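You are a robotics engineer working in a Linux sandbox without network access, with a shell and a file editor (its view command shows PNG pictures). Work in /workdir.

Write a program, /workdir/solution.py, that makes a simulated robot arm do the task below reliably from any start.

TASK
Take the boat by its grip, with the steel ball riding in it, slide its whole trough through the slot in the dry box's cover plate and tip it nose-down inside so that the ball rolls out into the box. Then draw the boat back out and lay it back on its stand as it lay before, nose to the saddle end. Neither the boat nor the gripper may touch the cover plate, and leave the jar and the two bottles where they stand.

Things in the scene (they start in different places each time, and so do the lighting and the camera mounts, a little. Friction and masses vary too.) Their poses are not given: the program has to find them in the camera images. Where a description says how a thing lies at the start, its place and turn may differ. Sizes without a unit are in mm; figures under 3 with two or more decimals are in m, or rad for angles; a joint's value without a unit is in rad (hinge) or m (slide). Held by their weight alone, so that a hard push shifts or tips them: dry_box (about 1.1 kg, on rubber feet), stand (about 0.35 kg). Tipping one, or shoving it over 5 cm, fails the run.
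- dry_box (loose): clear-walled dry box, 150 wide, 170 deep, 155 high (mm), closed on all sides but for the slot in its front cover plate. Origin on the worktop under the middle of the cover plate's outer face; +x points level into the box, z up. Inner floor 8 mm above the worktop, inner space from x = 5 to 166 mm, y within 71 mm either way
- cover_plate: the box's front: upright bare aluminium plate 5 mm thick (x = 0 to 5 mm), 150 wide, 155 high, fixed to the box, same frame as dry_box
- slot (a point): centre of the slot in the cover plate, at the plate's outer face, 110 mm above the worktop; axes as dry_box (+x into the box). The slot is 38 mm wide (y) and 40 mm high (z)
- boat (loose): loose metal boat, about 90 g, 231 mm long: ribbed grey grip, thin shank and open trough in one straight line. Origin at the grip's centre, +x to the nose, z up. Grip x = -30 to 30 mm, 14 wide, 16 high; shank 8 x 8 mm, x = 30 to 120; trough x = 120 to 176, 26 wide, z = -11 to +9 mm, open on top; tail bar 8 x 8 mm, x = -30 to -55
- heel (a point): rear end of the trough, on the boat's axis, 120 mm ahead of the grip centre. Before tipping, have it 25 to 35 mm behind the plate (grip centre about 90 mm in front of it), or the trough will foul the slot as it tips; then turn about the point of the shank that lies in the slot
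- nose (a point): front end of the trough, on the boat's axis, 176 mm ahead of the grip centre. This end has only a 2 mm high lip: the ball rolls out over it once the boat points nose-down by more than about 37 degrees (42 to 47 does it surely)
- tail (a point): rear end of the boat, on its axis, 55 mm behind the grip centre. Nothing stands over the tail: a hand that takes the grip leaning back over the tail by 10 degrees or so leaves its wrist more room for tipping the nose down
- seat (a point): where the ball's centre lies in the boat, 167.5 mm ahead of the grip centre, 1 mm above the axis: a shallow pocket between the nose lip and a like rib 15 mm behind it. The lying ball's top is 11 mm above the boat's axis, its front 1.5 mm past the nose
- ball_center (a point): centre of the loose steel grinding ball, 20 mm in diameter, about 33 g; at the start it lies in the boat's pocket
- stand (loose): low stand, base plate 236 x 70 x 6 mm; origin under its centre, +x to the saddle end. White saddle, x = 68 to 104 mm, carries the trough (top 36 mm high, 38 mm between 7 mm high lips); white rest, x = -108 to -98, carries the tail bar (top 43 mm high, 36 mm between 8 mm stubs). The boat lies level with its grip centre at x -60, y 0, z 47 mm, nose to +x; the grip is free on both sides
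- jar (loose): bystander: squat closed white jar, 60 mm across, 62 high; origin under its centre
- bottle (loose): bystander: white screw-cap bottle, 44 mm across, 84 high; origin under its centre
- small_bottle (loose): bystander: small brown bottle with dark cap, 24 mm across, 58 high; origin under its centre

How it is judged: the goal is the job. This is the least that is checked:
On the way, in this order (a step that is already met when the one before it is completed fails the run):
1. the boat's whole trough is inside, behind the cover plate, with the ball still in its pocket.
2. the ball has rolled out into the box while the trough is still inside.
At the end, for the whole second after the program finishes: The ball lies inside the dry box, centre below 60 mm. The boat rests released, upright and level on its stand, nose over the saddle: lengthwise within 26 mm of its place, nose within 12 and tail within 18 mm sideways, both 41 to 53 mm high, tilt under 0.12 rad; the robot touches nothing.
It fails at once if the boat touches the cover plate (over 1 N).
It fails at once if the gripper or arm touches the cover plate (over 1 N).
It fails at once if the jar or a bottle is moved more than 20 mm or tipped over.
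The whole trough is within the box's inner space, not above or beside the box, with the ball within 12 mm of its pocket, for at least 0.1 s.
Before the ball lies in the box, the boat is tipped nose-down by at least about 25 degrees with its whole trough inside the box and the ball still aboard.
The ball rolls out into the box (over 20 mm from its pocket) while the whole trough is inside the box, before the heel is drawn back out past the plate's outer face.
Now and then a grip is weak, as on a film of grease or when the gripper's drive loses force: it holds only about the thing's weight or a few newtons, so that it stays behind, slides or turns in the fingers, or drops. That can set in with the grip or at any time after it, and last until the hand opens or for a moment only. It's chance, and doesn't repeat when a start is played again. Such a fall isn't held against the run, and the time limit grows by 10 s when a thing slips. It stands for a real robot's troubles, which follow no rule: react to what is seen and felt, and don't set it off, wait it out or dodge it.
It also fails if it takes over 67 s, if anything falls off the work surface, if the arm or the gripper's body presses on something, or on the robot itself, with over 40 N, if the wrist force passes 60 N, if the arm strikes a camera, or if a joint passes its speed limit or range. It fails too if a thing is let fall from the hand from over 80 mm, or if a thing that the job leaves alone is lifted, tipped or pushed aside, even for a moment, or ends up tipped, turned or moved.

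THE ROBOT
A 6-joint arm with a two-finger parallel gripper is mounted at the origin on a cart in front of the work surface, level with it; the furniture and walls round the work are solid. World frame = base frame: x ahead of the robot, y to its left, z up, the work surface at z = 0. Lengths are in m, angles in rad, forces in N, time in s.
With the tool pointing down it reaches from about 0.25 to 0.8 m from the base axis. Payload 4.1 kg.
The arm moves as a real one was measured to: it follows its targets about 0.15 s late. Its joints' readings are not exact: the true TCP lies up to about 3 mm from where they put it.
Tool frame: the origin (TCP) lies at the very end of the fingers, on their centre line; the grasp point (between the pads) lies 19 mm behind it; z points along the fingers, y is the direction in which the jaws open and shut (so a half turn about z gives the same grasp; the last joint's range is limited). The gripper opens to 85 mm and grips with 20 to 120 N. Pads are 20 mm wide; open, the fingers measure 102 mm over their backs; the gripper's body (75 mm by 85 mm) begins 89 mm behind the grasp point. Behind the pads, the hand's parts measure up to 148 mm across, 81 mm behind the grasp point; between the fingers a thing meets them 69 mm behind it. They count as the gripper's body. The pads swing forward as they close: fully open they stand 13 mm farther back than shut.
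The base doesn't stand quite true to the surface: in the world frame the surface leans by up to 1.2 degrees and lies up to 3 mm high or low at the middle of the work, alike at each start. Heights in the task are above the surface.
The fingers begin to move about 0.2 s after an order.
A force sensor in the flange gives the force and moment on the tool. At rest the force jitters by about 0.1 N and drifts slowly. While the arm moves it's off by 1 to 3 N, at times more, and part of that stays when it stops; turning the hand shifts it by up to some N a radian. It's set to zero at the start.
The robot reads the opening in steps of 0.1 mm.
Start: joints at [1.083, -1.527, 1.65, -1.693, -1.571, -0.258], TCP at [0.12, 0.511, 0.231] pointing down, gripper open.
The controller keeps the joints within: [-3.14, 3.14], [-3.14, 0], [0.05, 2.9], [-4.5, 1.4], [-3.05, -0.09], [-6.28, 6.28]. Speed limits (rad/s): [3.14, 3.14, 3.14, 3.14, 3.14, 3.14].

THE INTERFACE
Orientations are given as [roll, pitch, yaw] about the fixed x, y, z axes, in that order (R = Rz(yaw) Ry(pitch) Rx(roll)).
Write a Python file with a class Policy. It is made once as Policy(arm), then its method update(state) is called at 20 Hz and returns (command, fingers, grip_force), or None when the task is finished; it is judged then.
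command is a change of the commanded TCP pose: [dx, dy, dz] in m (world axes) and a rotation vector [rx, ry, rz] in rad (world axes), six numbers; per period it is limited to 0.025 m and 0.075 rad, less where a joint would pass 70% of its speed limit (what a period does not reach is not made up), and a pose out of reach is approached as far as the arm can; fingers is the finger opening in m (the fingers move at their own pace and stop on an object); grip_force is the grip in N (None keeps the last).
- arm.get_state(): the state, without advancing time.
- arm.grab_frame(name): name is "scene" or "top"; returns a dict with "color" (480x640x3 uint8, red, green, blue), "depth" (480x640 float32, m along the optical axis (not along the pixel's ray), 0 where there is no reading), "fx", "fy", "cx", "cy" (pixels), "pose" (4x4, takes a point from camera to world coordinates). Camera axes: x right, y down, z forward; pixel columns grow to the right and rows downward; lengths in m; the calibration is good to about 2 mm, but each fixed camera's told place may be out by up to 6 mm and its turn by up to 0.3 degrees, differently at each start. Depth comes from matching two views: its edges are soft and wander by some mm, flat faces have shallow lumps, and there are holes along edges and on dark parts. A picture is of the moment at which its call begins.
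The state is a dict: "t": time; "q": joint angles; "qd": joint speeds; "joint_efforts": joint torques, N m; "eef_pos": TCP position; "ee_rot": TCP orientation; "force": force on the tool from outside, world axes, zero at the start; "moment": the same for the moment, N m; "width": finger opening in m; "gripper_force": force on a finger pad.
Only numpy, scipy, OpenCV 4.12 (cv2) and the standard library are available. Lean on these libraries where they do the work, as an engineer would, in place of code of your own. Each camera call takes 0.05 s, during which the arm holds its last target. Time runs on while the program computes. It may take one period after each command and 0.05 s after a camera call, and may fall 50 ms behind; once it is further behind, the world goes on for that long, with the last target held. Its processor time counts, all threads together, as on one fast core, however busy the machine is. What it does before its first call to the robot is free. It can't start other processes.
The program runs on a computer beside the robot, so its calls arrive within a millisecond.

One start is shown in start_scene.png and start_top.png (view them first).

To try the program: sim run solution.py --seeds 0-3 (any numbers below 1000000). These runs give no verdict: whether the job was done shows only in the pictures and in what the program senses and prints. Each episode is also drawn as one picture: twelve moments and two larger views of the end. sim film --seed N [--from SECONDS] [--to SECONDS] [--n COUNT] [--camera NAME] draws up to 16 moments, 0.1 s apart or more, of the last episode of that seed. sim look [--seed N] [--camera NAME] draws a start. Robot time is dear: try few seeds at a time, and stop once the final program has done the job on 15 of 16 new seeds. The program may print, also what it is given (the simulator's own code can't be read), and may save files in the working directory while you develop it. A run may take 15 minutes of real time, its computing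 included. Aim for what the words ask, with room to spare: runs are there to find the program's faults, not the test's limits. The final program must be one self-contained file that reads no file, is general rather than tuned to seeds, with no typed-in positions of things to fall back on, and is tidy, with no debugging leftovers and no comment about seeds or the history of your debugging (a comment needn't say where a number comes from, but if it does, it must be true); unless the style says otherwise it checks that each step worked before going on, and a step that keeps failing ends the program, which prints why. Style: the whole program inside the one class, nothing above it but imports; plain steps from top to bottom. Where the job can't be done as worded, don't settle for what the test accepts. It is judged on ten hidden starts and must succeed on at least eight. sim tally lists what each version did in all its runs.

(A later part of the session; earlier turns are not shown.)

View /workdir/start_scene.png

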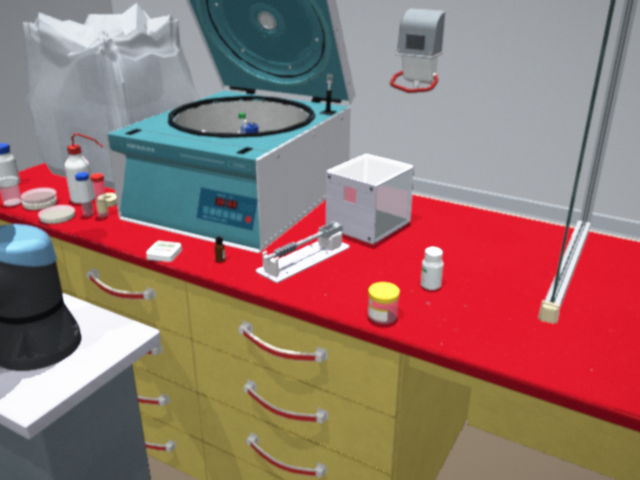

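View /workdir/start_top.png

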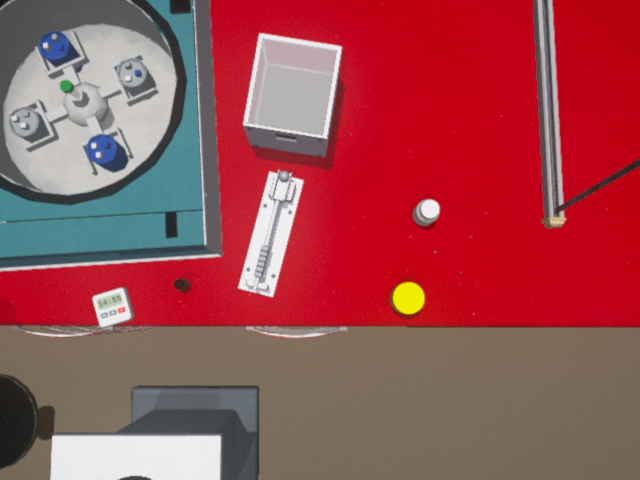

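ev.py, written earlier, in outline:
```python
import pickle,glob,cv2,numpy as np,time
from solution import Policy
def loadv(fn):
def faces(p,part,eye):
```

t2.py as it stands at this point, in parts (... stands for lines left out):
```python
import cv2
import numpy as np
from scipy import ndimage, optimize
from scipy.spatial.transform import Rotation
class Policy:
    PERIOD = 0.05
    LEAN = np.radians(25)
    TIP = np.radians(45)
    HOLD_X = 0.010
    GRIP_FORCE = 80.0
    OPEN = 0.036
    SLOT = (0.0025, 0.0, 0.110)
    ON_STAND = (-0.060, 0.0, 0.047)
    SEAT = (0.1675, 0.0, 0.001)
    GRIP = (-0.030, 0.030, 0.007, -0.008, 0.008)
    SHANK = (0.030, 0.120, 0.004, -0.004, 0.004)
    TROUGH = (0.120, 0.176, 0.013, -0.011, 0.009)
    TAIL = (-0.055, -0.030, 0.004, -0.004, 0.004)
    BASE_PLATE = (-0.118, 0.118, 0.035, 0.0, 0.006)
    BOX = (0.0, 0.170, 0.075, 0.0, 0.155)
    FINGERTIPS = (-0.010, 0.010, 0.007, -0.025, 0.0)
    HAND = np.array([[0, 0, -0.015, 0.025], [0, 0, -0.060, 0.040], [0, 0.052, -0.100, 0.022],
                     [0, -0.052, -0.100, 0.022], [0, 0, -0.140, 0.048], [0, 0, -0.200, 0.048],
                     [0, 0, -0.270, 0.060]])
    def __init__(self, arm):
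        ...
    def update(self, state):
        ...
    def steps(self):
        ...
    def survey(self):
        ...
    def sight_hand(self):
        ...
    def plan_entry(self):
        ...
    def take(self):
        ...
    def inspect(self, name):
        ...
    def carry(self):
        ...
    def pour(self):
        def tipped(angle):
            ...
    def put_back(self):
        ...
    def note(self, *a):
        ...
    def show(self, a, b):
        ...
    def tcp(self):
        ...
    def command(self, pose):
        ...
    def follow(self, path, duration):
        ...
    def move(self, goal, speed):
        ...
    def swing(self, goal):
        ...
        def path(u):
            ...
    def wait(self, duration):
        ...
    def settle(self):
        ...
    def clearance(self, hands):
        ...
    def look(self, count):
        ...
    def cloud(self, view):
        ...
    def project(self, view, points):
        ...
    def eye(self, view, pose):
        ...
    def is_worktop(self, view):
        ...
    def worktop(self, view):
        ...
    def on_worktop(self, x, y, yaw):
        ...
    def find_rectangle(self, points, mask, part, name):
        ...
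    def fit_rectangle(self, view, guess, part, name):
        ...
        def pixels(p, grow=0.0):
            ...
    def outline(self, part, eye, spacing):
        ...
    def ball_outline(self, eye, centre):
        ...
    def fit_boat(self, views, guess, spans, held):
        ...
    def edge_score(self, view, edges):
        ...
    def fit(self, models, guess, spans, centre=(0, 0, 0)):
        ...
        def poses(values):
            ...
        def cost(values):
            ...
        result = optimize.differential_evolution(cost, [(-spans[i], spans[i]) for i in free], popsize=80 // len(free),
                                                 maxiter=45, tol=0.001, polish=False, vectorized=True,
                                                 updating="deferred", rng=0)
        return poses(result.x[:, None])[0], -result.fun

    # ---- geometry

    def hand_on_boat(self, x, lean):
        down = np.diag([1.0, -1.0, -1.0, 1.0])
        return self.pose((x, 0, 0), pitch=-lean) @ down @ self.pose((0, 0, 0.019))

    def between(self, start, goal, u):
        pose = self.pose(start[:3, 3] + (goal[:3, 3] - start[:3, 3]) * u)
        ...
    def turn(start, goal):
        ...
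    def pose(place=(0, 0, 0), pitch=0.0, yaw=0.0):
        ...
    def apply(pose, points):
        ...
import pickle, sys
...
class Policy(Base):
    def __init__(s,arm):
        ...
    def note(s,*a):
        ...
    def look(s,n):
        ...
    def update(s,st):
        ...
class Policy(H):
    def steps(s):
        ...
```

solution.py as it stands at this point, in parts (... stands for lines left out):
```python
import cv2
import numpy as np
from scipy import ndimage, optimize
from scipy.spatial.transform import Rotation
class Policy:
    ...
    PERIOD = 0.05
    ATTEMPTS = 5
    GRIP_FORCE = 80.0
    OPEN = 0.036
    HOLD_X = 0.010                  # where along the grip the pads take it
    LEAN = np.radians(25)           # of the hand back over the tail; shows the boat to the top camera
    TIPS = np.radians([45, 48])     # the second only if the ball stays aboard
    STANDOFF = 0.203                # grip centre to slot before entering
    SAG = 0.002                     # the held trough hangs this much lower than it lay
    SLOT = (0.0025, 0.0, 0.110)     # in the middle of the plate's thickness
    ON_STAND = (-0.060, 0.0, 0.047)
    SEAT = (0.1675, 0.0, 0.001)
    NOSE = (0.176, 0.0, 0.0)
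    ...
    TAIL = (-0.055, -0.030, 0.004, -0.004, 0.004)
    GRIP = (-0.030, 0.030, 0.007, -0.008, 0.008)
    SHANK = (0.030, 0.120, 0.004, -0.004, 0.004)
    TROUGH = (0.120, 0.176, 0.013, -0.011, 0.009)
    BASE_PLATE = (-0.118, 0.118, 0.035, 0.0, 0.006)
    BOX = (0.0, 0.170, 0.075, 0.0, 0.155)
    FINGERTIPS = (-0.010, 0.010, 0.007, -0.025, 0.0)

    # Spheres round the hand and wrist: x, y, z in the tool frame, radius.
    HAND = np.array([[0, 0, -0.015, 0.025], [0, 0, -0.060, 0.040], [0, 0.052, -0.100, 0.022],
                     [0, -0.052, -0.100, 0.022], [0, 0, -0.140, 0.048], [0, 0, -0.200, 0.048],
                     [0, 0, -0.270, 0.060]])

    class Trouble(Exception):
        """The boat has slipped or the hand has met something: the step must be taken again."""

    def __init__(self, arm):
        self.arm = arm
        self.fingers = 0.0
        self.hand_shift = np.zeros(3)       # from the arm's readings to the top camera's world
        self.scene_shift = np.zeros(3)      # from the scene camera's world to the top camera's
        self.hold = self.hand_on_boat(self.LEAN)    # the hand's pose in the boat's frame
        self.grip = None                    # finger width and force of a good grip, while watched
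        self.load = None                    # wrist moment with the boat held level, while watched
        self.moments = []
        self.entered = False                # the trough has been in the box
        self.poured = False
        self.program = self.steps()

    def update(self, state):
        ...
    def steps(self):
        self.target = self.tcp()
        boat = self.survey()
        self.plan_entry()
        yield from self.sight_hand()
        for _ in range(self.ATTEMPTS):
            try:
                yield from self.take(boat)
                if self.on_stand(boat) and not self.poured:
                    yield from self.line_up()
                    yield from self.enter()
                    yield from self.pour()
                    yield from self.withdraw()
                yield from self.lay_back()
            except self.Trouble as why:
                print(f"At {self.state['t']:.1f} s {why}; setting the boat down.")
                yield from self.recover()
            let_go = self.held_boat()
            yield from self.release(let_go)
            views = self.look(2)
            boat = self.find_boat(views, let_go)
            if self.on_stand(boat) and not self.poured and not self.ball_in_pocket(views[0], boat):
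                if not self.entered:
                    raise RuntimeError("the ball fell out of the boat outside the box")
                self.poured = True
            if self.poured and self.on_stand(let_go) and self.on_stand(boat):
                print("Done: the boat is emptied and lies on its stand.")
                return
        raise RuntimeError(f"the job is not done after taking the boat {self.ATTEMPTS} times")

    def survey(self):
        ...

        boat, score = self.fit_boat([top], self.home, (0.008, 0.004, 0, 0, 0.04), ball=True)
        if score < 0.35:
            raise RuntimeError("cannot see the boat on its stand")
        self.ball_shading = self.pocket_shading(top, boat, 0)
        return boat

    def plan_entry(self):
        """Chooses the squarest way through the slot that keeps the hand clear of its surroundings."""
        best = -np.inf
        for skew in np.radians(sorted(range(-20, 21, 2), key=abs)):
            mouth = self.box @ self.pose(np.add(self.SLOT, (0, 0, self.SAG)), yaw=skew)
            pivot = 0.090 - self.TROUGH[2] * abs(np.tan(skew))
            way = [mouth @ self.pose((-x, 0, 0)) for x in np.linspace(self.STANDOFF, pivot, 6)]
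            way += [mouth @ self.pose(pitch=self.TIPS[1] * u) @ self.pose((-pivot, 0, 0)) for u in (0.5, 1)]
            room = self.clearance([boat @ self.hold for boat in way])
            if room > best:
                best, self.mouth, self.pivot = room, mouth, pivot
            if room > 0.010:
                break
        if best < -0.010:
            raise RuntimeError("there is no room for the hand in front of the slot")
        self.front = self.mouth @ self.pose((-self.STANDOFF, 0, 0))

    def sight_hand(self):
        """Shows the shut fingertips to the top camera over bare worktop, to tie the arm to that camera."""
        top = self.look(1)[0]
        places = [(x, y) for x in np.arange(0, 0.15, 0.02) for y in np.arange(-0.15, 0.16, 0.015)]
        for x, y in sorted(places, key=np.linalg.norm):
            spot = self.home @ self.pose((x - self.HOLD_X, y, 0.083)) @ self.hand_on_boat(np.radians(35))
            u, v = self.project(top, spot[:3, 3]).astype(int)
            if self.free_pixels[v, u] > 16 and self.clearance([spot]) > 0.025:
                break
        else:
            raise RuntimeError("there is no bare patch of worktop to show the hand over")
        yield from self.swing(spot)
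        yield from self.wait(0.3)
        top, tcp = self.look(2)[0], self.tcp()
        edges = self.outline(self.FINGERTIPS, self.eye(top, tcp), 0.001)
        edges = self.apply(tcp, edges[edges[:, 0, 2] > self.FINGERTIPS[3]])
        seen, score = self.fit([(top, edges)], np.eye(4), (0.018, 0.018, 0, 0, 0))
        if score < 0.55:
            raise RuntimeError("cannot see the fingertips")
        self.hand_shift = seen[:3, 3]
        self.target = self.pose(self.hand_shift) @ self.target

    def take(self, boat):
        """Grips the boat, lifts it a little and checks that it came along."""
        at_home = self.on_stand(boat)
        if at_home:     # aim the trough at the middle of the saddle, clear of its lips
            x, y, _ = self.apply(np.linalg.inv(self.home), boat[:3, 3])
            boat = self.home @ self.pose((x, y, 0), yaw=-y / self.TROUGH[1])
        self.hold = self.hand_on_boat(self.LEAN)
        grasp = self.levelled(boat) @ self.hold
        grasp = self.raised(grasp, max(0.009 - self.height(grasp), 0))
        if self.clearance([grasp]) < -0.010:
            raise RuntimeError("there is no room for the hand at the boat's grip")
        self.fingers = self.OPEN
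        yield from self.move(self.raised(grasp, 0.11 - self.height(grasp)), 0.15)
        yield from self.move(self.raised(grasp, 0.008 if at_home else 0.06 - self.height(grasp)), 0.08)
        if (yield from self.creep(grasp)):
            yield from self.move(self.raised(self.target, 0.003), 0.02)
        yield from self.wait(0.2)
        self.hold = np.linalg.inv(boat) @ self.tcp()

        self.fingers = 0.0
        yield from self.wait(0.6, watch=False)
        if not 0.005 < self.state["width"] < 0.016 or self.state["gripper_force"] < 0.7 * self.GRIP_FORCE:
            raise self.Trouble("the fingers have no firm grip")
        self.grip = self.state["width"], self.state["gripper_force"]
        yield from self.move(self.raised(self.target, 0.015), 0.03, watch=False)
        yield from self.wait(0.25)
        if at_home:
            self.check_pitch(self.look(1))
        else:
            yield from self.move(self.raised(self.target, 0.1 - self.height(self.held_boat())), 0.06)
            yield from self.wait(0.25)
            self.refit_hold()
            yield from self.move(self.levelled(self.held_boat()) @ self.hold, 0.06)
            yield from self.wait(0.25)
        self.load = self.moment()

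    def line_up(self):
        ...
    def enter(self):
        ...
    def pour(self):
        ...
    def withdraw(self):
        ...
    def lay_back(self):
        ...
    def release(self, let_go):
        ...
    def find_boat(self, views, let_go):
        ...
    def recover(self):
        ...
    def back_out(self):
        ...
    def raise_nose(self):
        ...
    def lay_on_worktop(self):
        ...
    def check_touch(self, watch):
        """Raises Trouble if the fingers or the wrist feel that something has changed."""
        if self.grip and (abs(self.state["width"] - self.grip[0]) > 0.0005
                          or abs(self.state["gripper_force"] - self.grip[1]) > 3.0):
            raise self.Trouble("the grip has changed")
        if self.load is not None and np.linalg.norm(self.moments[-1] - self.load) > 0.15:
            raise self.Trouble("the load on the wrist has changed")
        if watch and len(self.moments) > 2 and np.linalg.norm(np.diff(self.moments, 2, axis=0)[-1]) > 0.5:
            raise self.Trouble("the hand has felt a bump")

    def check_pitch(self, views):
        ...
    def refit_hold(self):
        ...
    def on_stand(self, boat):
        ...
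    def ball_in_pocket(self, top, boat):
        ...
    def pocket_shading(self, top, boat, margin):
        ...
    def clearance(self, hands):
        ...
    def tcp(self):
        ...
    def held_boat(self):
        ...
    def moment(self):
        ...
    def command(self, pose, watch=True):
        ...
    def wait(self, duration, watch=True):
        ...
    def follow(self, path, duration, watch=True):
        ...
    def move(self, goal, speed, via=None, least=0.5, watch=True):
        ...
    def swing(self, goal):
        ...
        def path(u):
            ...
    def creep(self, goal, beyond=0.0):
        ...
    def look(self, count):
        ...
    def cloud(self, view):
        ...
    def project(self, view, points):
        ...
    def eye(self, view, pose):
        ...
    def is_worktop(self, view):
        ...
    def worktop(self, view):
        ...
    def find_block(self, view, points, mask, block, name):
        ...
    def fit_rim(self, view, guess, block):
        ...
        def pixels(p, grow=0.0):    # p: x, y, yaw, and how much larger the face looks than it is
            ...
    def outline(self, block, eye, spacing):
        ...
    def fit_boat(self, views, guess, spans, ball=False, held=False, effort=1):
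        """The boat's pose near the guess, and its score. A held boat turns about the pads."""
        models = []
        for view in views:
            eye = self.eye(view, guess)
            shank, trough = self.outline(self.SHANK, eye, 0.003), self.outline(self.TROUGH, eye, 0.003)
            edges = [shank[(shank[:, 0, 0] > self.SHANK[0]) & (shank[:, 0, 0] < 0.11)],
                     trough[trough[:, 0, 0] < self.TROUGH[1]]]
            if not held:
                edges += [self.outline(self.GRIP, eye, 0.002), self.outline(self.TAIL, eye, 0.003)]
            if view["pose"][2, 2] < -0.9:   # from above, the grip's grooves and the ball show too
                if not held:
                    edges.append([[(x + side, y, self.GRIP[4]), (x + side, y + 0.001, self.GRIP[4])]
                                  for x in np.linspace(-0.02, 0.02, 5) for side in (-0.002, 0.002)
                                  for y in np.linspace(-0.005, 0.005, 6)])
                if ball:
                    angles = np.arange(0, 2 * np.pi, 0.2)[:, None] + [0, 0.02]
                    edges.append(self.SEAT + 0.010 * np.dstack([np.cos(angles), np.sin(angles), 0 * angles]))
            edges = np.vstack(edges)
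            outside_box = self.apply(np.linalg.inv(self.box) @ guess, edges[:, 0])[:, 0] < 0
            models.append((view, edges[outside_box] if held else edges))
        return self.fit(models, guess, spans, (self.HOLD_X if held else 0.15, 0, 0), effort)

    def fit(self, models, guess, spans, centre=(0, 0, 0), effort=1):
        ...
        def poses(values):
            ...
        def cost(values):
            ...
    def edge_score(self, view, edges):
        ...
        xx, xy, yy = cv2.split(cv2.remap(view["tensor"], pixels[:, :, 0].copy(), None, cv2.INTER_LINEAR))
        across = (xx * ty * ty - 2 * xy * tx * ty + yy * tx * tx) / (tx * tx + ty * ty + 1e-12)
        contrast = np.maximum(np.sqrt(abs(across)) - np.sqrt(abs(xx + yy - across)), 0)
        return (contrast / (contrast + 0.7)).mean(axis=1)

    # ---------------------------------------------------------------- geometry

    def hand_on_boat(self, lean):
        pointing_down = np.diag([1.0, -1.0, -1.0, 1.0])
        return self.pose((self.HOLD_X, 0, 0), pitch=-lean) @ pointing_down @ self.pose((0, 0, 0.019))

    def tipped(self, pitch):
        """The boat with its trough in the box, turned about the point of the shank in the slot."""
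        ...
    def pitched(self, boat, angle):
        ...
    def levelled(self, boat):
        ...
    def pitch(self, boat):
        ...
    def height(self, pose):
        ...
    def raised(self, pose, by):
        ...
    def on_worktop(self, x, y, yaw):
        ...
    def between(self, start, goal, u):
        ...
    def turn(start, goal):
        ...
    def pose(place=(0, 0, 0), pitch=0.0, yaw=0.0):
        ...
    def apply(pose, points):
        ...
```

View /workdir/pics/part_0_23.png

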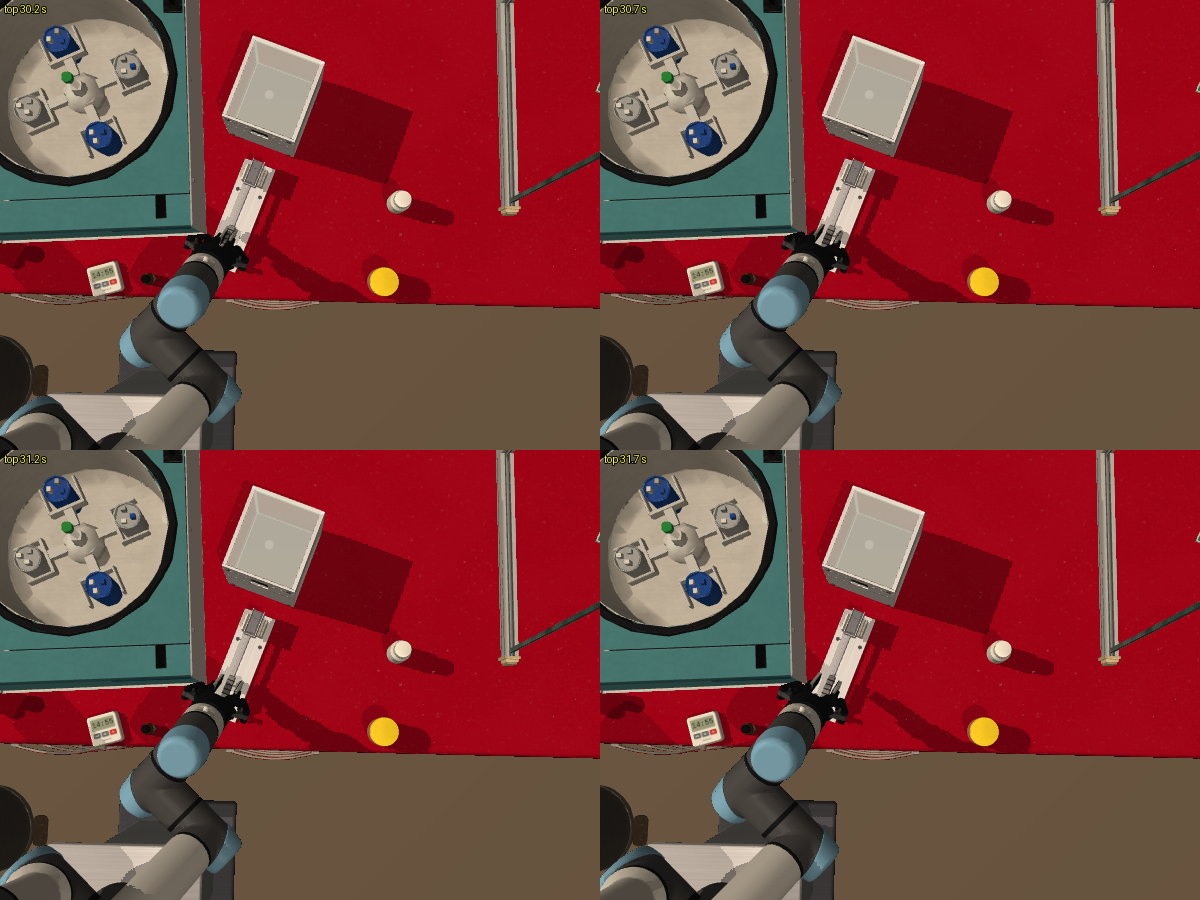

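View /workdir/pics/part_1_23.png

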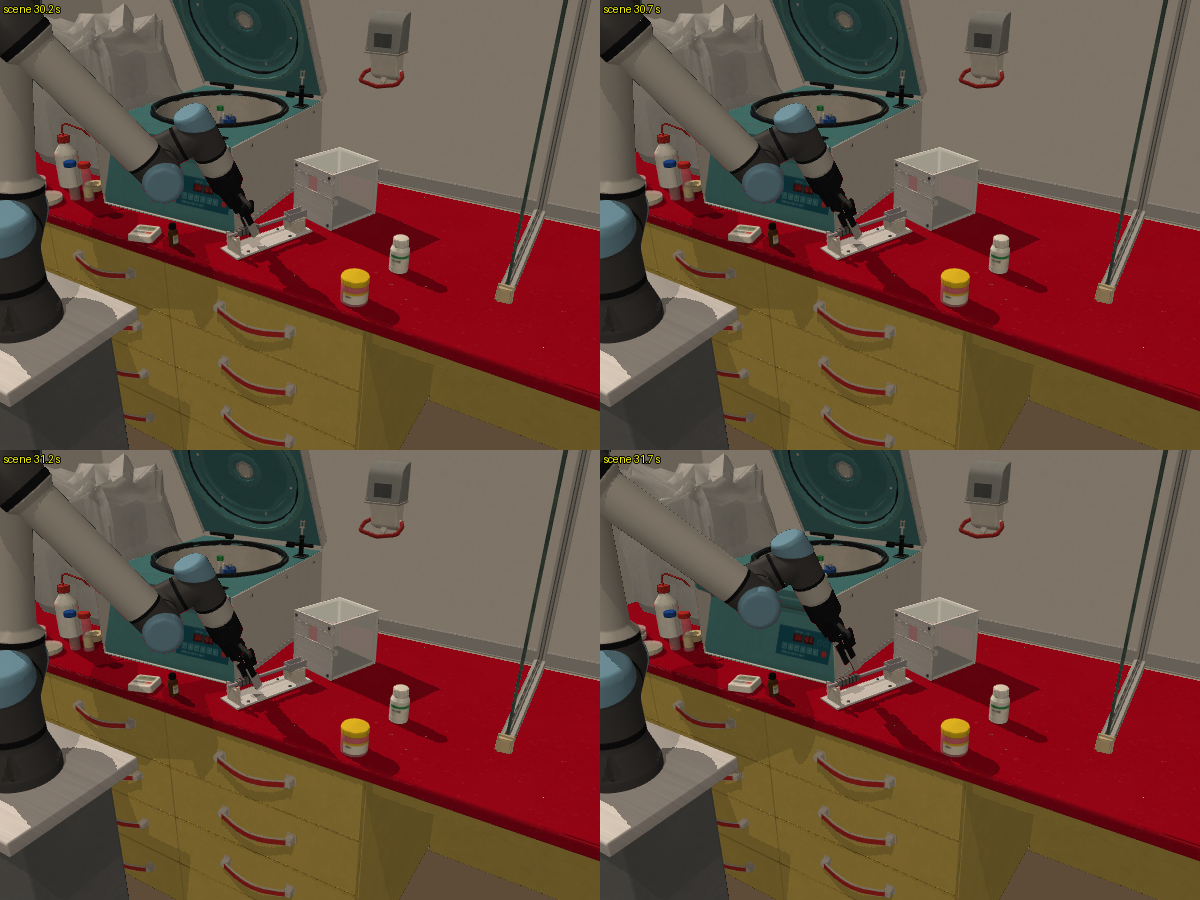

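```bash
cd /workdir; cat > ev4.py <<'E'
from ev import *
for f0 in sorted(glob.glob('d1/r*_00.pkl')+glob.glob('data/r*_00.pkl')):
    st,v0,_=pickle.load(open(f0,'rb'))
    class A:
        def grab_frame(s,n):return v0[n=='scene']
    p=Policy(A());p.state=st;b=p.survey();p.plan_entry();row=[]
    p.HAND=np.vstack([p.HAND,[[0,.042,-.068,.022],[0,-.042,-.068,.022]]])
    for x,l in((.01,25),(.01,35),(0,25),(0,35),(-.01,35),(-.01,40)):
        p.HOLD_X=x;row.append(p.clearance([p.home@p.hand_on_boat(np.radians(l))])*1e3)
    print(f0,np.array(row),len(p.obstacles),p.home[:2,3]*1e3,p.box[:2,3]*1e3)
    if '40594' in f0:
        p.HOLD_X=.01;H=p.home@p.hand_on_boat(np.radians(25));Hs=p.HAND
        for h in Hs:
            p.HAND=h[None];print(p.apply(H,h[:3])*1e3,p.clearance([H])*1e3)
        o=p.obstacles;k=(abs(o[:,0]-.46)<.025)&(abs(o[:,1]+.15)<.025);print(o[k]*1e3)
E
python3 ev4.py
```

```text
d1/r0.39663_00.pkl [68.6 73.7 75.5 80.9 88.6 91.3] 2399 [ 450.3 -264.1] [ 705.6 -303.6]
d1/r0.39786_00.pkl [23.1 29.  31.1 29.7 25.2 22.4] 2871 [ 448.6 -220.5] [ 660.6 -284. ]
d1/r0.39904_00.pkl [110.5 114.5 114.  118.8 123.6 124.9] 1516 [ 405.1 -316.4] [ 628.4 -258.1]
d1/r0.39976_00.pkl [72.2 65.8 66.2 60.2 55.6 53. ] 1982 [ 399.5 -265.5] [ 623.9 -312.5]
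d1/r0.40365_00.pkl [124.1 126.3 126.7 124.4 123.2 120.7] 1453 [ 413.8 -329.3] [ 634.8 -271. ]
d1/r0.40683_00.pkl [27.9 33.9 36.5 42.8 52.  52.8] 2824 [ 440.7 -213.8] [ 648.  -255.4]
d1/r0.40872_00.pkl [57.  59.5 58.9 62.9 67.2 70. ] 1952 [ 455.5 -279.7] [ 668.3 -307.6]
d1/r0.41168_00.pkl [105.7 104.1 105.5 105.  106.2 106.3] 1368 [ 432.2 -373.6] [ 667.5 -337.9]
d1/r0.42225_00.pkl [120.8 125.9 125.6 130.4 134.9 136.6] 1665 [ 405.7 -315.8] [ 624.9 -258. ]
d1/r0.42250_00.pkl [41.4 41.4 48.1 47.7 50.7 48.4] 2974 [ 440.2 -208.5] [ 698.4 -266.7]
d1/r0.42266_00.pkl [73.  77.8 79.2 83.3 83.4 82.5] 1975 [ 411. -257.] [ 668.1 -269.5]
d1/r0.42355_00.pkl [100.6  99.2 100.9 100.1 101.9 101.8] 1994 [ 409.1 -290.2] [ 632.3 -299.6]
d1/r0.42394_00.pkl [109.6 114.4 113.6 119.2 124.4 125.9] 1576 [ 405.5 -320.2] [ 678.7 -281.2]
d1/r0.42441_00.pkl [71.8 76.8 75.7 81.7 86.7 88.2] 1985 [ 432.7 -284.7] [ 639.4 -407.3]
data/r0.40150_00.pkl [73.1 75.2 74.7 78.  81.7 84. ] 1873 [ 448.8 -296.7] [ 660.1 -296.1]
data/r0.40442_00.pkl [84.1 84.4 86.3 87.3 91.  91.8] 1357 [ 394.1 -359.1] [ 668.5 -337.9]
data/r0.40594_00.pkl [-7.  -0.9  1.4  8.2 15.6 18.4] 3201 [ 477.9 -210. ] [ 686.5 -269.8]
[ 488.9 -214.    42.7] 25.006653680172512
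[ 471.2 -207.5   83.6] 10.188392460523463
[ 437.7 -250.6  120. ] 84.21432245165103
[ 473.1 -152.8  119.7] -1.613988129213484
[ 439.7 -195.9  156.2] 19.888053771067295
[ 416.  -187.2  210.7] 38.41464154684022
[ 388.5 -177.   274.2] 56.46504606455471
[ 453.7 -245.8   90.9] 70.1235333350454
[ 482.3 -166.8   90.7] -7.017534327044434
[]
data/r0.41108_00.pkl [18.1 21.8 24.1 28.8 36.7 39.4] 2723 [ 459.7 -225.8] [ 684.3 -349.8]
data/r0.42101_00.pkl [32.6 36.6 35.8 40.8 46.  47.3] 2409 [ 456.7 -251.3] [ 666.9 -284.3]
data/r0.42168_00.pkl [70.6 75.2 74.3 80.  85.  86.4] 1843 [ 438.7 -280.8] [ 668.4 -297.3]
data/r0.42507_00.pkl [74.3 80.6 79.3 85.1 90.  91.9] 2138 [ 465.4 -300.1] [ 705.3 -267.9]
data/r0.42905_00.pkl [77.2 74.6 76.  74.2 74.7 74.3] 1761 [ 436.3 -335.4] [ 656.7 -321.4]
```

```bash
cd /workdir; python3 - <<'E'
s=open('solution.py').read()
def rep(a,b,n=1):
    global s
    assert s.count(a)==n,(a,s.count(a))
    s=s.replace(a,b)
a=s.index("    HOLD_X = ");b=s.index("    TIPS =")
s=s[:a]+'''    # Ways to take the grip, best first: x along it, and the hand's lean back over the tail.
    GRASPS = (0.010, np.radians(25)), (0.0, np.radians(35)), (-0.012, np.radians(42))
'''+s[b:]
rep('''    HAND = np.array([[0, 0, -0.015, 0.025], [0, 0, -0.060, 0.040], [0, 0.052, -0.100, 0.022],
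                     [0, -0.052, -0.100, 0.022], [0, 0, -0.140, 0.048], [0, 0, -0.200, 0.048],
                     [0, 0, -0.270, 0.060]])''','''    HAND = np.array([[0, 0, -0.015, 0.025], [0, 0, -0.060, 0.040],
                     [0, 0.042, -0.068, 0.022], [0, -0.042, -0.068, 0.022],
                     [0, 0.052, -0.100, 0.022], [0, -0.052, -0.100, 0.022],
                     [0, 0, -0.140, 0.048], [0, 0, -0.200, 0.048], [0, 0, -0.270, 0.060]])''')
rep("        self.hold = self.hand_on_boat(self.LEAN)    # the hand's pose in the boat's frame\n",
"        self.grasp = self.GRASPS[0]\n        self.hold = None                    # the hand's pose in the boat's frame\n")
a=s.index("    def plan_entry");b=s.index("        if best < -0.010")
s=s[:a]+'''    def plan(self):
        """Chooses the best grasp and the squarest way through the slot that leave the hand room."""
        choices = [(abs(skew) + 8 * rank, np.radians(skew), grasp)
                   for rank, grasp in enumerate(self.GRASPS) for skew in range(-20, 21, 2)]
        best = -np.inf
        for _, skew, grasp in sorted(choices):
            mouth = self.box @ self.pose(np.add(self.SLOT, (0, 0, self.SAG)), yaw=skew)
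            pivot = 0.090 - self.TROUGH[2] * abs(np.tan(skew))
            way = [mouth @ self.pose((-x, 0, 0)) for x in np.linspace(self.STANDOFF, pivot, 5)]
            way += [self.between(self.home, way[0], u) for u in (0, 0.25, 0.5, 0.75)]
            way += [mouth @ self.pose(pitch=self.TIPS[1] * u) @ self.pose((-pivot, 0, 0)) for u in (0.5, 1)]
            room = self.clearance(np.array(way) @ self.hand_on_boat(*grasp))
            if room > best + 0.001:
                best, self.grasp, self.mouth, self.pivot = room, grasp, mouth, pivot
            if best > 0.012:
                break
'''+s[b:]
rep('''        if best < -0.010:
            raise RuntimeError("there is no room for the hand in front of the slot")''','''        if best < -0.005:
            raise RuntimeError("there is no room for the hand on the way from the stand into the slot")''')
rep("self.plan_entry()","self.plan()")
rep("self.pose((x - self.HOLD_X, y, 0.083)) @ self.hand_on_boat(np.radians(35))","self.pose((x, y, 0.083)) @ self.hand_on_boat(0, np.radians(35))")
s=s.replace("self.hand_on_boat(self.LEAN)","self.hand_on_boat(*self.grasp)")
rep("def hand_on_boat(self, lean):","def hand_on_boat(self, x, lean):")
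rep("self.pose((self.HOLD_X, 0, 0), pitch=-lean)","self.pose((x, 0, 0), pitch=-lean)")
s=s.replace("self.HOLD_X","self.grasp[0]")
rep("self.grip[0]) > 0.0005","self.grip[0]) > 0.0002")
rep("self.grip[1]) > 3.0","self.grip[1]) > 2.5")
rep("if self.clearance([grasp]) < -0.010","if self.clearance([grasp]) < -0.008")
open('solution.py','w').write(s)
h=open('harness.txt').read()
h=h.replace("print('SUM skew","print('SUM',s.grasp[0],'skew")
open('harness.txt','w').write(h)
E
cat > ev4.py <<'E'
from ev import *
for f0 in sorted(glob.glob('d1/r*_00.pkl')+glob.glob('data/r*_00.pkl')):
    st,v0,_=pickle.load(open(f0,'rb'))
    class A:
        def grab_frame(s,n):return v0[n=='scene']
    p=Policy(A());p.state=st;b=p.survey();c=p.clearance;L=[];p.clearance=lambda h:(L.append(c(h)),L[-1])[1];t=time.time();p.plan()
    print(f0,p.grasp[0],round(np.degrees(p.turn(p.box,p.mouth)[2])),round(max(L)*1e3),round(time.time()-t,2))
E
python3 ev4.py
cat > inj.sh <<'E'
cat solution.py harness.txt > dev.py; echo "FAULTS=$2" >> dev.py; sim run dev.py --seeds $1 | grep -vE "printed|0.008, 0.004"
E
sh inj.sh 20-23 "{'42905':('line_up',.6,.12,.0138),'42168':('lay_back',.3,99,.0138),'42507':('lay_back',.3,.2,.0138),'40594':('take',4.45,99,.0138)}"
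```

```text
d1/r0.39663_00.pkl 0.01 0 53 0.01
d1/r0.39786_00.pkl 0.01 0 23 0.01
d1/r0.39904_00.pkl 0.01 12 16 0.08
d1/r0.39976_00.pkl 0.01 0 24 0.01
d1/r0.40365_00.pkl 0.01 8 17 0.04
d1/r0.40683_00.pkl 0.01 12 14 0.12
d1/r0.40872_00.pkl 0.01 0 15 0.01
d1/r0.41168_00.pkl 0.01 0 46 0.0
d1/r0.42225_00.pkl 0.01 0 29 0.0
d1/r0.42250_00.pkl 0.01 14 14 0.16
d1/r0.42266_00.pkl 0.01 8 12 0.04
d1/r0.42355_00.pkl 0.01 0 23 0.01
d1/r0.42394_00.pkl 0.01 2 18 0.01
d1/r0.42441_00.pkl 0.01 0 72 0.01
data/r0.40150_00.pkl 0.01 0 45 0.0
data/r0.40442_00.pkl 0.01 0 57 0.0
data/r0.40594_00.pkl -0.012 14 17 0.39
data/r0.41108_00.pkl 0.01 0 18 0.01
data/r0.42101_00.pkl 0.01 0 24 0.01
data/r0.42168_00.pkl 0.01 2 13 0.01
data/r0.42507_00.pkl 0.01 4 14 0.02
data/r0.42905_00.pkl 0.01 0 48 0.01
seed 20: ran (37.89 s, 0.39 s of it while the program computed)
  peaks (forces smoothed over 0.04 s; joint_speed as a share of its limit): {'wrist_N': 4.66, 'joint_speed': 0.49}
    /workdir/data/r0.42905 
      fit 1 (0, 0, 0, 0.35, 0) 0.52 d [-0.  -0.   2.5] pitch -1.0 home [  1.    0.3  14.5 176.9  -0.   17.6] line_up@10.5 INJECT ('line_up', 0.6, 0.12, 0.0138) At 11.4 s the grip has changed; setting the boat down.
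    recover@11.4 
      fit 2 (0.01, 0, 0.015, 0.6, 0) 0.53 d [-1.3  0.  21.6] pitch 12.3 home [  7.   11.4  52.9 178.   -6.3  15.6] 
      fit 2 (0.004, 0, 0.004, 0.05, 0) 0.53 d [-0.   0.  -0.1] pitch 12.3 home [  6.9  11.4  52.9 178.   -6.3  15.5] lay_back@12.4 creep True 3.5 release@15.1 
      fit 2 (0.015, 0.005, 0, 0, 0.05) 0.49 d [-0.2  1.9 -0. ] pitch -0.0 home [ -0.2   1.6  -0.  175.8   1.9  -0. ] ball 0.91 take@17.5 creep False 0.5 
      fit 1 (0, 0, 0, 0.35, 0) 0.55 d [-0.  -0.   2.6] pitch -1.0 home [ -0.3   1.6  14.5 175.6  -0.   17.7] line_up@22.1 
      fit 1 (0, 0, 0, 0.35, 0) 0.65 d [-0.   0.   0.7] pitch -0.2 home [ 25.6  50.   64.8 197.    9.9  65.5] 
      fit 1 (0.005, 0.005, 0, 0, 0.012) 0.65 d [ 0.6  2.  -0. ] pitch 0.0 home [ 27.1  53.4  64.8 198.   11.5  64.7] enter@23.8 pour@25.6 withdraw@29.6 lay_back@31.0 creep True 1.0 release@33.9 
      fit 2 (0.015, 0.005, 0, 0, 0.05) 0.48 d [-0.4 -0.2 -0. ] pitch -0.0 home [ -0.4  -0.4  -0.  175.6  -0.2  -0. ] Done: the boat is emptied and lies on its stand.
    SUM 0.01 skew 0 shift [-3.2 -7.5  0. ] dev carry 0.069 enter 0.066 out 0.072 back 0.076 pour jump 0.066 side 0.065 lighter 0.040
seed 21: ran (63.99 s, 1.99 s of it while the program computed)
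  peaks (forces smoothed over 0.04 s; joint_speed as a share of its limit): {'wrist_N': 4.34, 'joint_speed': 0.51}
    /workdir/data/r0.42168 
    recover@9.8 
      fit 2 (0.01, 0, 0.015, 0.6, 0) 0.54 d [-6.5 -0.  50.1] pitch -0.7 home [  4.5   1.9  -0.3 180.5  -0.1   1.9] 
      fit 2 (0.004, 0, 0.004, 0.05, 0) 0.54 d [-0.  -0.  -0.1] pitch -0.3 home [  4.5   2.    0.6 180.4  -0.1   1.6] release@10.8 
      fit 2 (0.015, 0.005, 0, 0, 0.05) 0.50 d [ 2.4  0.9 -0. ] pitch 0.0 home [  2.4   1.8  -0.  178.4   0.7  -0. ] ball 0.94 take@13.6 creep False 0.5 At 17.6 s the grip has changed; setting the boat down.
    recover@17.6 
      fit 2 (0.01, 0, 0.015, 0.6, 0) 0.53 d [-7.1 -0.  50.2] pitch -0.6 home [  4.5   1.7   0.  180.5  -0.1   2. ] 
      fit 2 (0.004, 0, 0.004, 0.05, 0) 0.53 d [ 0.  0. -0.] pitch -0.6 home [  4.5   1.7   0.  180.5  -0.1   2. ] release@18.6 
      fit 2 (0.015, 0.005, 0, 0, 0.05) 0.50 d [ 2.3 -1.  -0. ] pitch -0.0 home [  2.3   1.5   0.  178.2  -1.5  -0. ] ball 0.96 take@21.4 creep False 0.5 
      fit 1 (0, 0, 0, 0.35, 0) 0.62 d [-0.  -0.  -0.9] pitch 0.4 home [  2.2   1.5  14.8 178.1   0.   13.5] line_up@26.0 
      fit 1 (0, 0, 0, 0.35, 0) 0.58 d [-0.   0.  -1.3] pitch 0.5 home [ 18.6  55.1  64.9 193.9  70.6  63.2] 
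      fit 1 (0.005, 0.005, 0, 0, 0.012) 0.74 d [-0.5 -1.4 -0. ] pitch 0.0 home [ 18.3  53.8  64.8 193.6  69.1  64.7] enter@27.8 pour@29.5 withdraw@33.5 lay_back@35.0 INJECT ('lay_back', 0.3, 99, 0.0138) At 35.6 s the grip has changed; setting the boat down.
    recover@35.6 
      fit 2 (0.01, 0, 0.015, 0.6, 0) 0.61 d [ -3.3  -0.  -23.1] pitch 30.4 home [ 12.8  34.8  69.3 164.3  45.4 -19.7] 
      fit 2 (0.004, 0, 0.004, 0.05, 0) 0.61 d [-0.  0. -0.] pitch 30.5 home [ 13.   34.8  69.6 164.3  45.4 -19.7] raise_nose@36.6 lay_on_worktop@36.6 creep False 0.4 release@42.7 
      fit 2 (0.015, 0.005, 0, 0, 0.05) 0.26 d [ 1.5 -3.7  0. ] pitch 0.0 home [  1.6  -6.3   0.  177.5  -3.2   0. ] 
      fit 2 (0.05, 0.04, 0, 0, 0.3) 0.52 d [-1.3 10.5  0. ] pitch 0.0 home [-13.5  46.2 -37.  162.2  55.3 -37. ] 
      fit 2 (0.03, 0.03, 0.025, 0.3, 0.2) 0.53 d [ -0.9   9.8 -16.8] pitch -1.1 home [-13.1  46.1 -36.7 162.7  54.5 -33.3] take@45.4 creep False 0.5 
      fit 2 (0.01, 0, 0.015, 0.6, 0) 0.70 d [-6.1  0.  45.3] pitch -0.9 home [-11.8  46.2  50.1 164.   54.6  53. ] 
      fit 2 (0.004, 0, 0.004, 0.05, 0) 0.70 d [ 0.3 -0.  -0.2] pitch -0.5 home [-11.5  46.2  51.1 164.3  54.6  52.6] lay_back@56.9 creep True -0.3 release@60.2 
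      fit 2 (0.015, 0.005, 0, 0, 0.05) 0.51 d [-2.3 -4.8 -0. ] pitch 0.0 home [ -2.3  -1.9   0.  173.7  -5.3  -0. ] Done: the boat is emptied and lies on its stand.
    SUM 0.01 skew 2 shift [4.2 5.9 0. ] dev carry 0.071 enter 0.077 out 0.091 back 0.073 pour jump 0.049 side 0.071 lighter 0.049
seed 22: ran (29.66 s, 0.61 s of it while the program computed)
  peaks (forces smoothed over 0.04 s; joint_speed as a share of its limit): {'wrist_N': 4.42, 'joint_speed': 0.49}
    /workdir/data/r0.42507 
      fit 1 (0, 0, 0, 0.35, 0) 0.48 d [-0.   0.   2.4] pitch -1.0 home [ -2.3  -0.5  14.6 173.7  -0.   17.5] line_up@10.6 
      fit 1 (0, 0, 0, 0.35, 0) 0.47 d [-0.  -0.   1.5] pitch -0.6 home [ 38.4  48.7  64.7 214.3  41.6  66.6] 
      fit 1 (0.005, 0.005, 0, 0, 0.012) 0.80 d [ 1.1 -0.6  0. ] pitch 0.0 home [ 39.5  47.6  64.8 215.4  41.   64.8] enter@12.4 pour@14.1 withdraw@18.1 lay_back@19.6 INJECT ('lay_back', 0.3, 0.2, 0.0138) At 20.2 s the grip has changed; setting the boat down.
    recover@20.2 
      fit 2 (0.01, 0, 0.015, 0.6, 0) 0.58 d [-8.7  0.  48.5] pitch 0.7 home [ 24.2  30.9  64.3 200.1  25.3  62.1] 
      fit 2 (0.004, 0, 0.004, 0.05, 0) 0.58 d [ 2.6  0.  -0.4] pitch 1.1 home [ 26.8  30.8  64.8 202.7  25.2  61.6] raise_nose@21.2 
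      fit 2 (0.01, 0, 0.015, 0.6, 0) 0.59 d [-9.   0.  48.6] pitch -0.5 home [ 26.5  30.9  64.  202.4  25.3  65.4] 
      fit 2 (0.004, 0, 0.004, 0.05, 0) 0.59 d [ 0.2 -0.  -0.1] pitch -0.4 home [ 26.7  30.9  64.1 202.6  25.3  65.3] lay_back@23.1 creep True 2.7 release@25.6 
      fit 2 (0.015, 0.005, 0, 0, 0.05) 0.49 d [-3.7  3.   0. ] pitch 0.0 home [ -3.7   0.5   0.  172.3   3.5   0. ] Done: the boat is emptied and lies on its stand.
    SUM 0.01 skew 4 shift [-2.2 -2.4  0. ] dev carry 0.090 enter 0.066 out 0.080 back 0.063 pour jump 0.075 side 0.050 lighter 0.072
seed 23: ran (64.77 s, 2.62 s of it while the program computed)
  peaks (forces smoothed over 0.04 s; joint_speed as a share of its limit): {'wrist_N': 3.12, 'joint_speed': 0.5}
    /workdir/data/r0.40594 
      fit 1 (0, 0, 0, 0.35, 0) 0.56 d [-0.  -0.  -1.2] pitch 0.4 home [  0.7   0.3  14.6 176.6  -0.   13.2] line_up@11.0 At 11.2 s the grip has changed; setting the boat down.
    recover@11.2 
      fit 2 (0.01, 0, 0.015, 0.6, 0) 0.49 d [-5.5 -0.  42.4] pitch 4.5 home [  0.7   0.3  12.6 176.1  -0.   -1.2] 
      fit 2 (0.004, 0, 0.004, 0.05, 0) 0.49 d [0.3 0.  0. ] pitch 4.4 home [  0.9   0.3  12.5 176.4  -0.   -1.2] lay_back@12.2 creep True 7.5 release@14.4 
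      fit 2 (0.015, 0.005, 0, 0, 0.05) 0.46 d [-1.3  3.7 -0. ] pitch 0.0 home [ -1.2  -0.5   0.  174.7   4.4  -0. ] 
      fit 2 (0.05, 0.04, 0, 0, 0.3) 0.36 d [-2.  38.9 -0. ] pitch -0.0 home [ -1.8  42.6 -37.  174.1  38.4 -37. ] 
      fit 2 (0.03, 0.03, 0.025, 0.3, 0.2) 0.47 d [-1.3  3.7 17.3] pitch -2.4 home [ -1.    0.3  -6.1 174.8   4.3   1.5] take@16.8 creep False 0.5 
      fit 2 (0.01, 0, 0.015, 0.6, 0) 0.44 d [-0.9 -0.  34.8] pitch -0.3 home [  0.7   0.2  36.2 176.7   4.2  37. ] 
      fit 2 (0.004, 0, 0.004, 0.05, 0) 0.44 d [0.  0.  0.1] pitch -0.9 home [  0.8   0.2  34.6 176.7   4.2  37.3] lay_back@26.6 creep False -3.8 release@30.6 
      fit 2 (0.015, 0.005, 0, 0, 0.05) 0.47 d [-2.3  4.1  0. ] pitch 0.0 home [ -2.3   1.9   0.  173.7   4.5   0. ] ball 0.93 take@32.9 creep False 0.5 At 36.7 s the fingers have no firm grip; setting the boat down.
    recover@36.7 
      fit 2 (0.01, 0, 0.015, 0.6, 0) 0.46 d [-2.3 -0.  37.5] pitch 4.4 home [ -1.    1.9  -8.  174.5  -0.  -21.4] 
      fit 2 (0.004, 0, 0.004, 0.05, 0) 0.46 d [ 0.1 -0.   0. ] pitch 4.2 home [ -1.    1.9  -8.4 174.6  -0.  -21.4] lay_back@37.7 creep False -3.6 release@42.0 
      fit 2 (0.015, 0.005, 0, 0, 0.05) 0.46 d [-2.2  3.8  0. ] pitch 0.0 home [ -2.1  -0.8   0.  173.8   4.6   0. ] ball 0.95 take@44.4 creep False 0.5 
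      fit 1 (0, 0, 0, 0.35, 0) 0.58 d [-0.   0.  -1.5] pitch 0.6 home [ -2.3  -0.8  14.6 173.7  -0.   12.8] line_up@49.0 
      fit 1 (0, 0, 0, 0.35, 0) 0.47 d [-0.  0. -3.] pitch 1.1 home [ 22.7 -36.7  64.6 192.9   7.9  61.3] 
      fit 1 (0.005, 0.005, 0, 0, 0.012) 0.56 d [-0.  -2.5 -0. ] pitch 0.0 home [ 22.9 -37.5  64.8 193.6   5.2  64.8] enter@50.7 pour@52.5 withdraw@56.5 lay_back@58.0 creep True 1.4 release@60.8 
      fit 2 (0.015, 0.005, 0, 0, 0.05) 0.48 d [-0.6 -0.1 -0. ] pitch 0.0 home [ -0.6   2.1   0.  175.4  -0.5  -0. ] Done: the boat is emptied and lies on its stand.
    SUM -0.012 skew 14 shift [ 0.5 -3.2  0. ] dev carry 0.054 enter 0.058 out 0.061 back 0.072 pour jump 0.067 side 0.165 lighter 0.076
seed 20 drawn, picture: /workdir/pics/film_44_20.png
seed 21 drawn, picture: /workdir/pics/film_44_21.png
seed 22 drawn, picture: /workdir/pics/film_44_22.png
seed 23 drawn, picture: /workdir/pics/film_44_23.png
4 run
```

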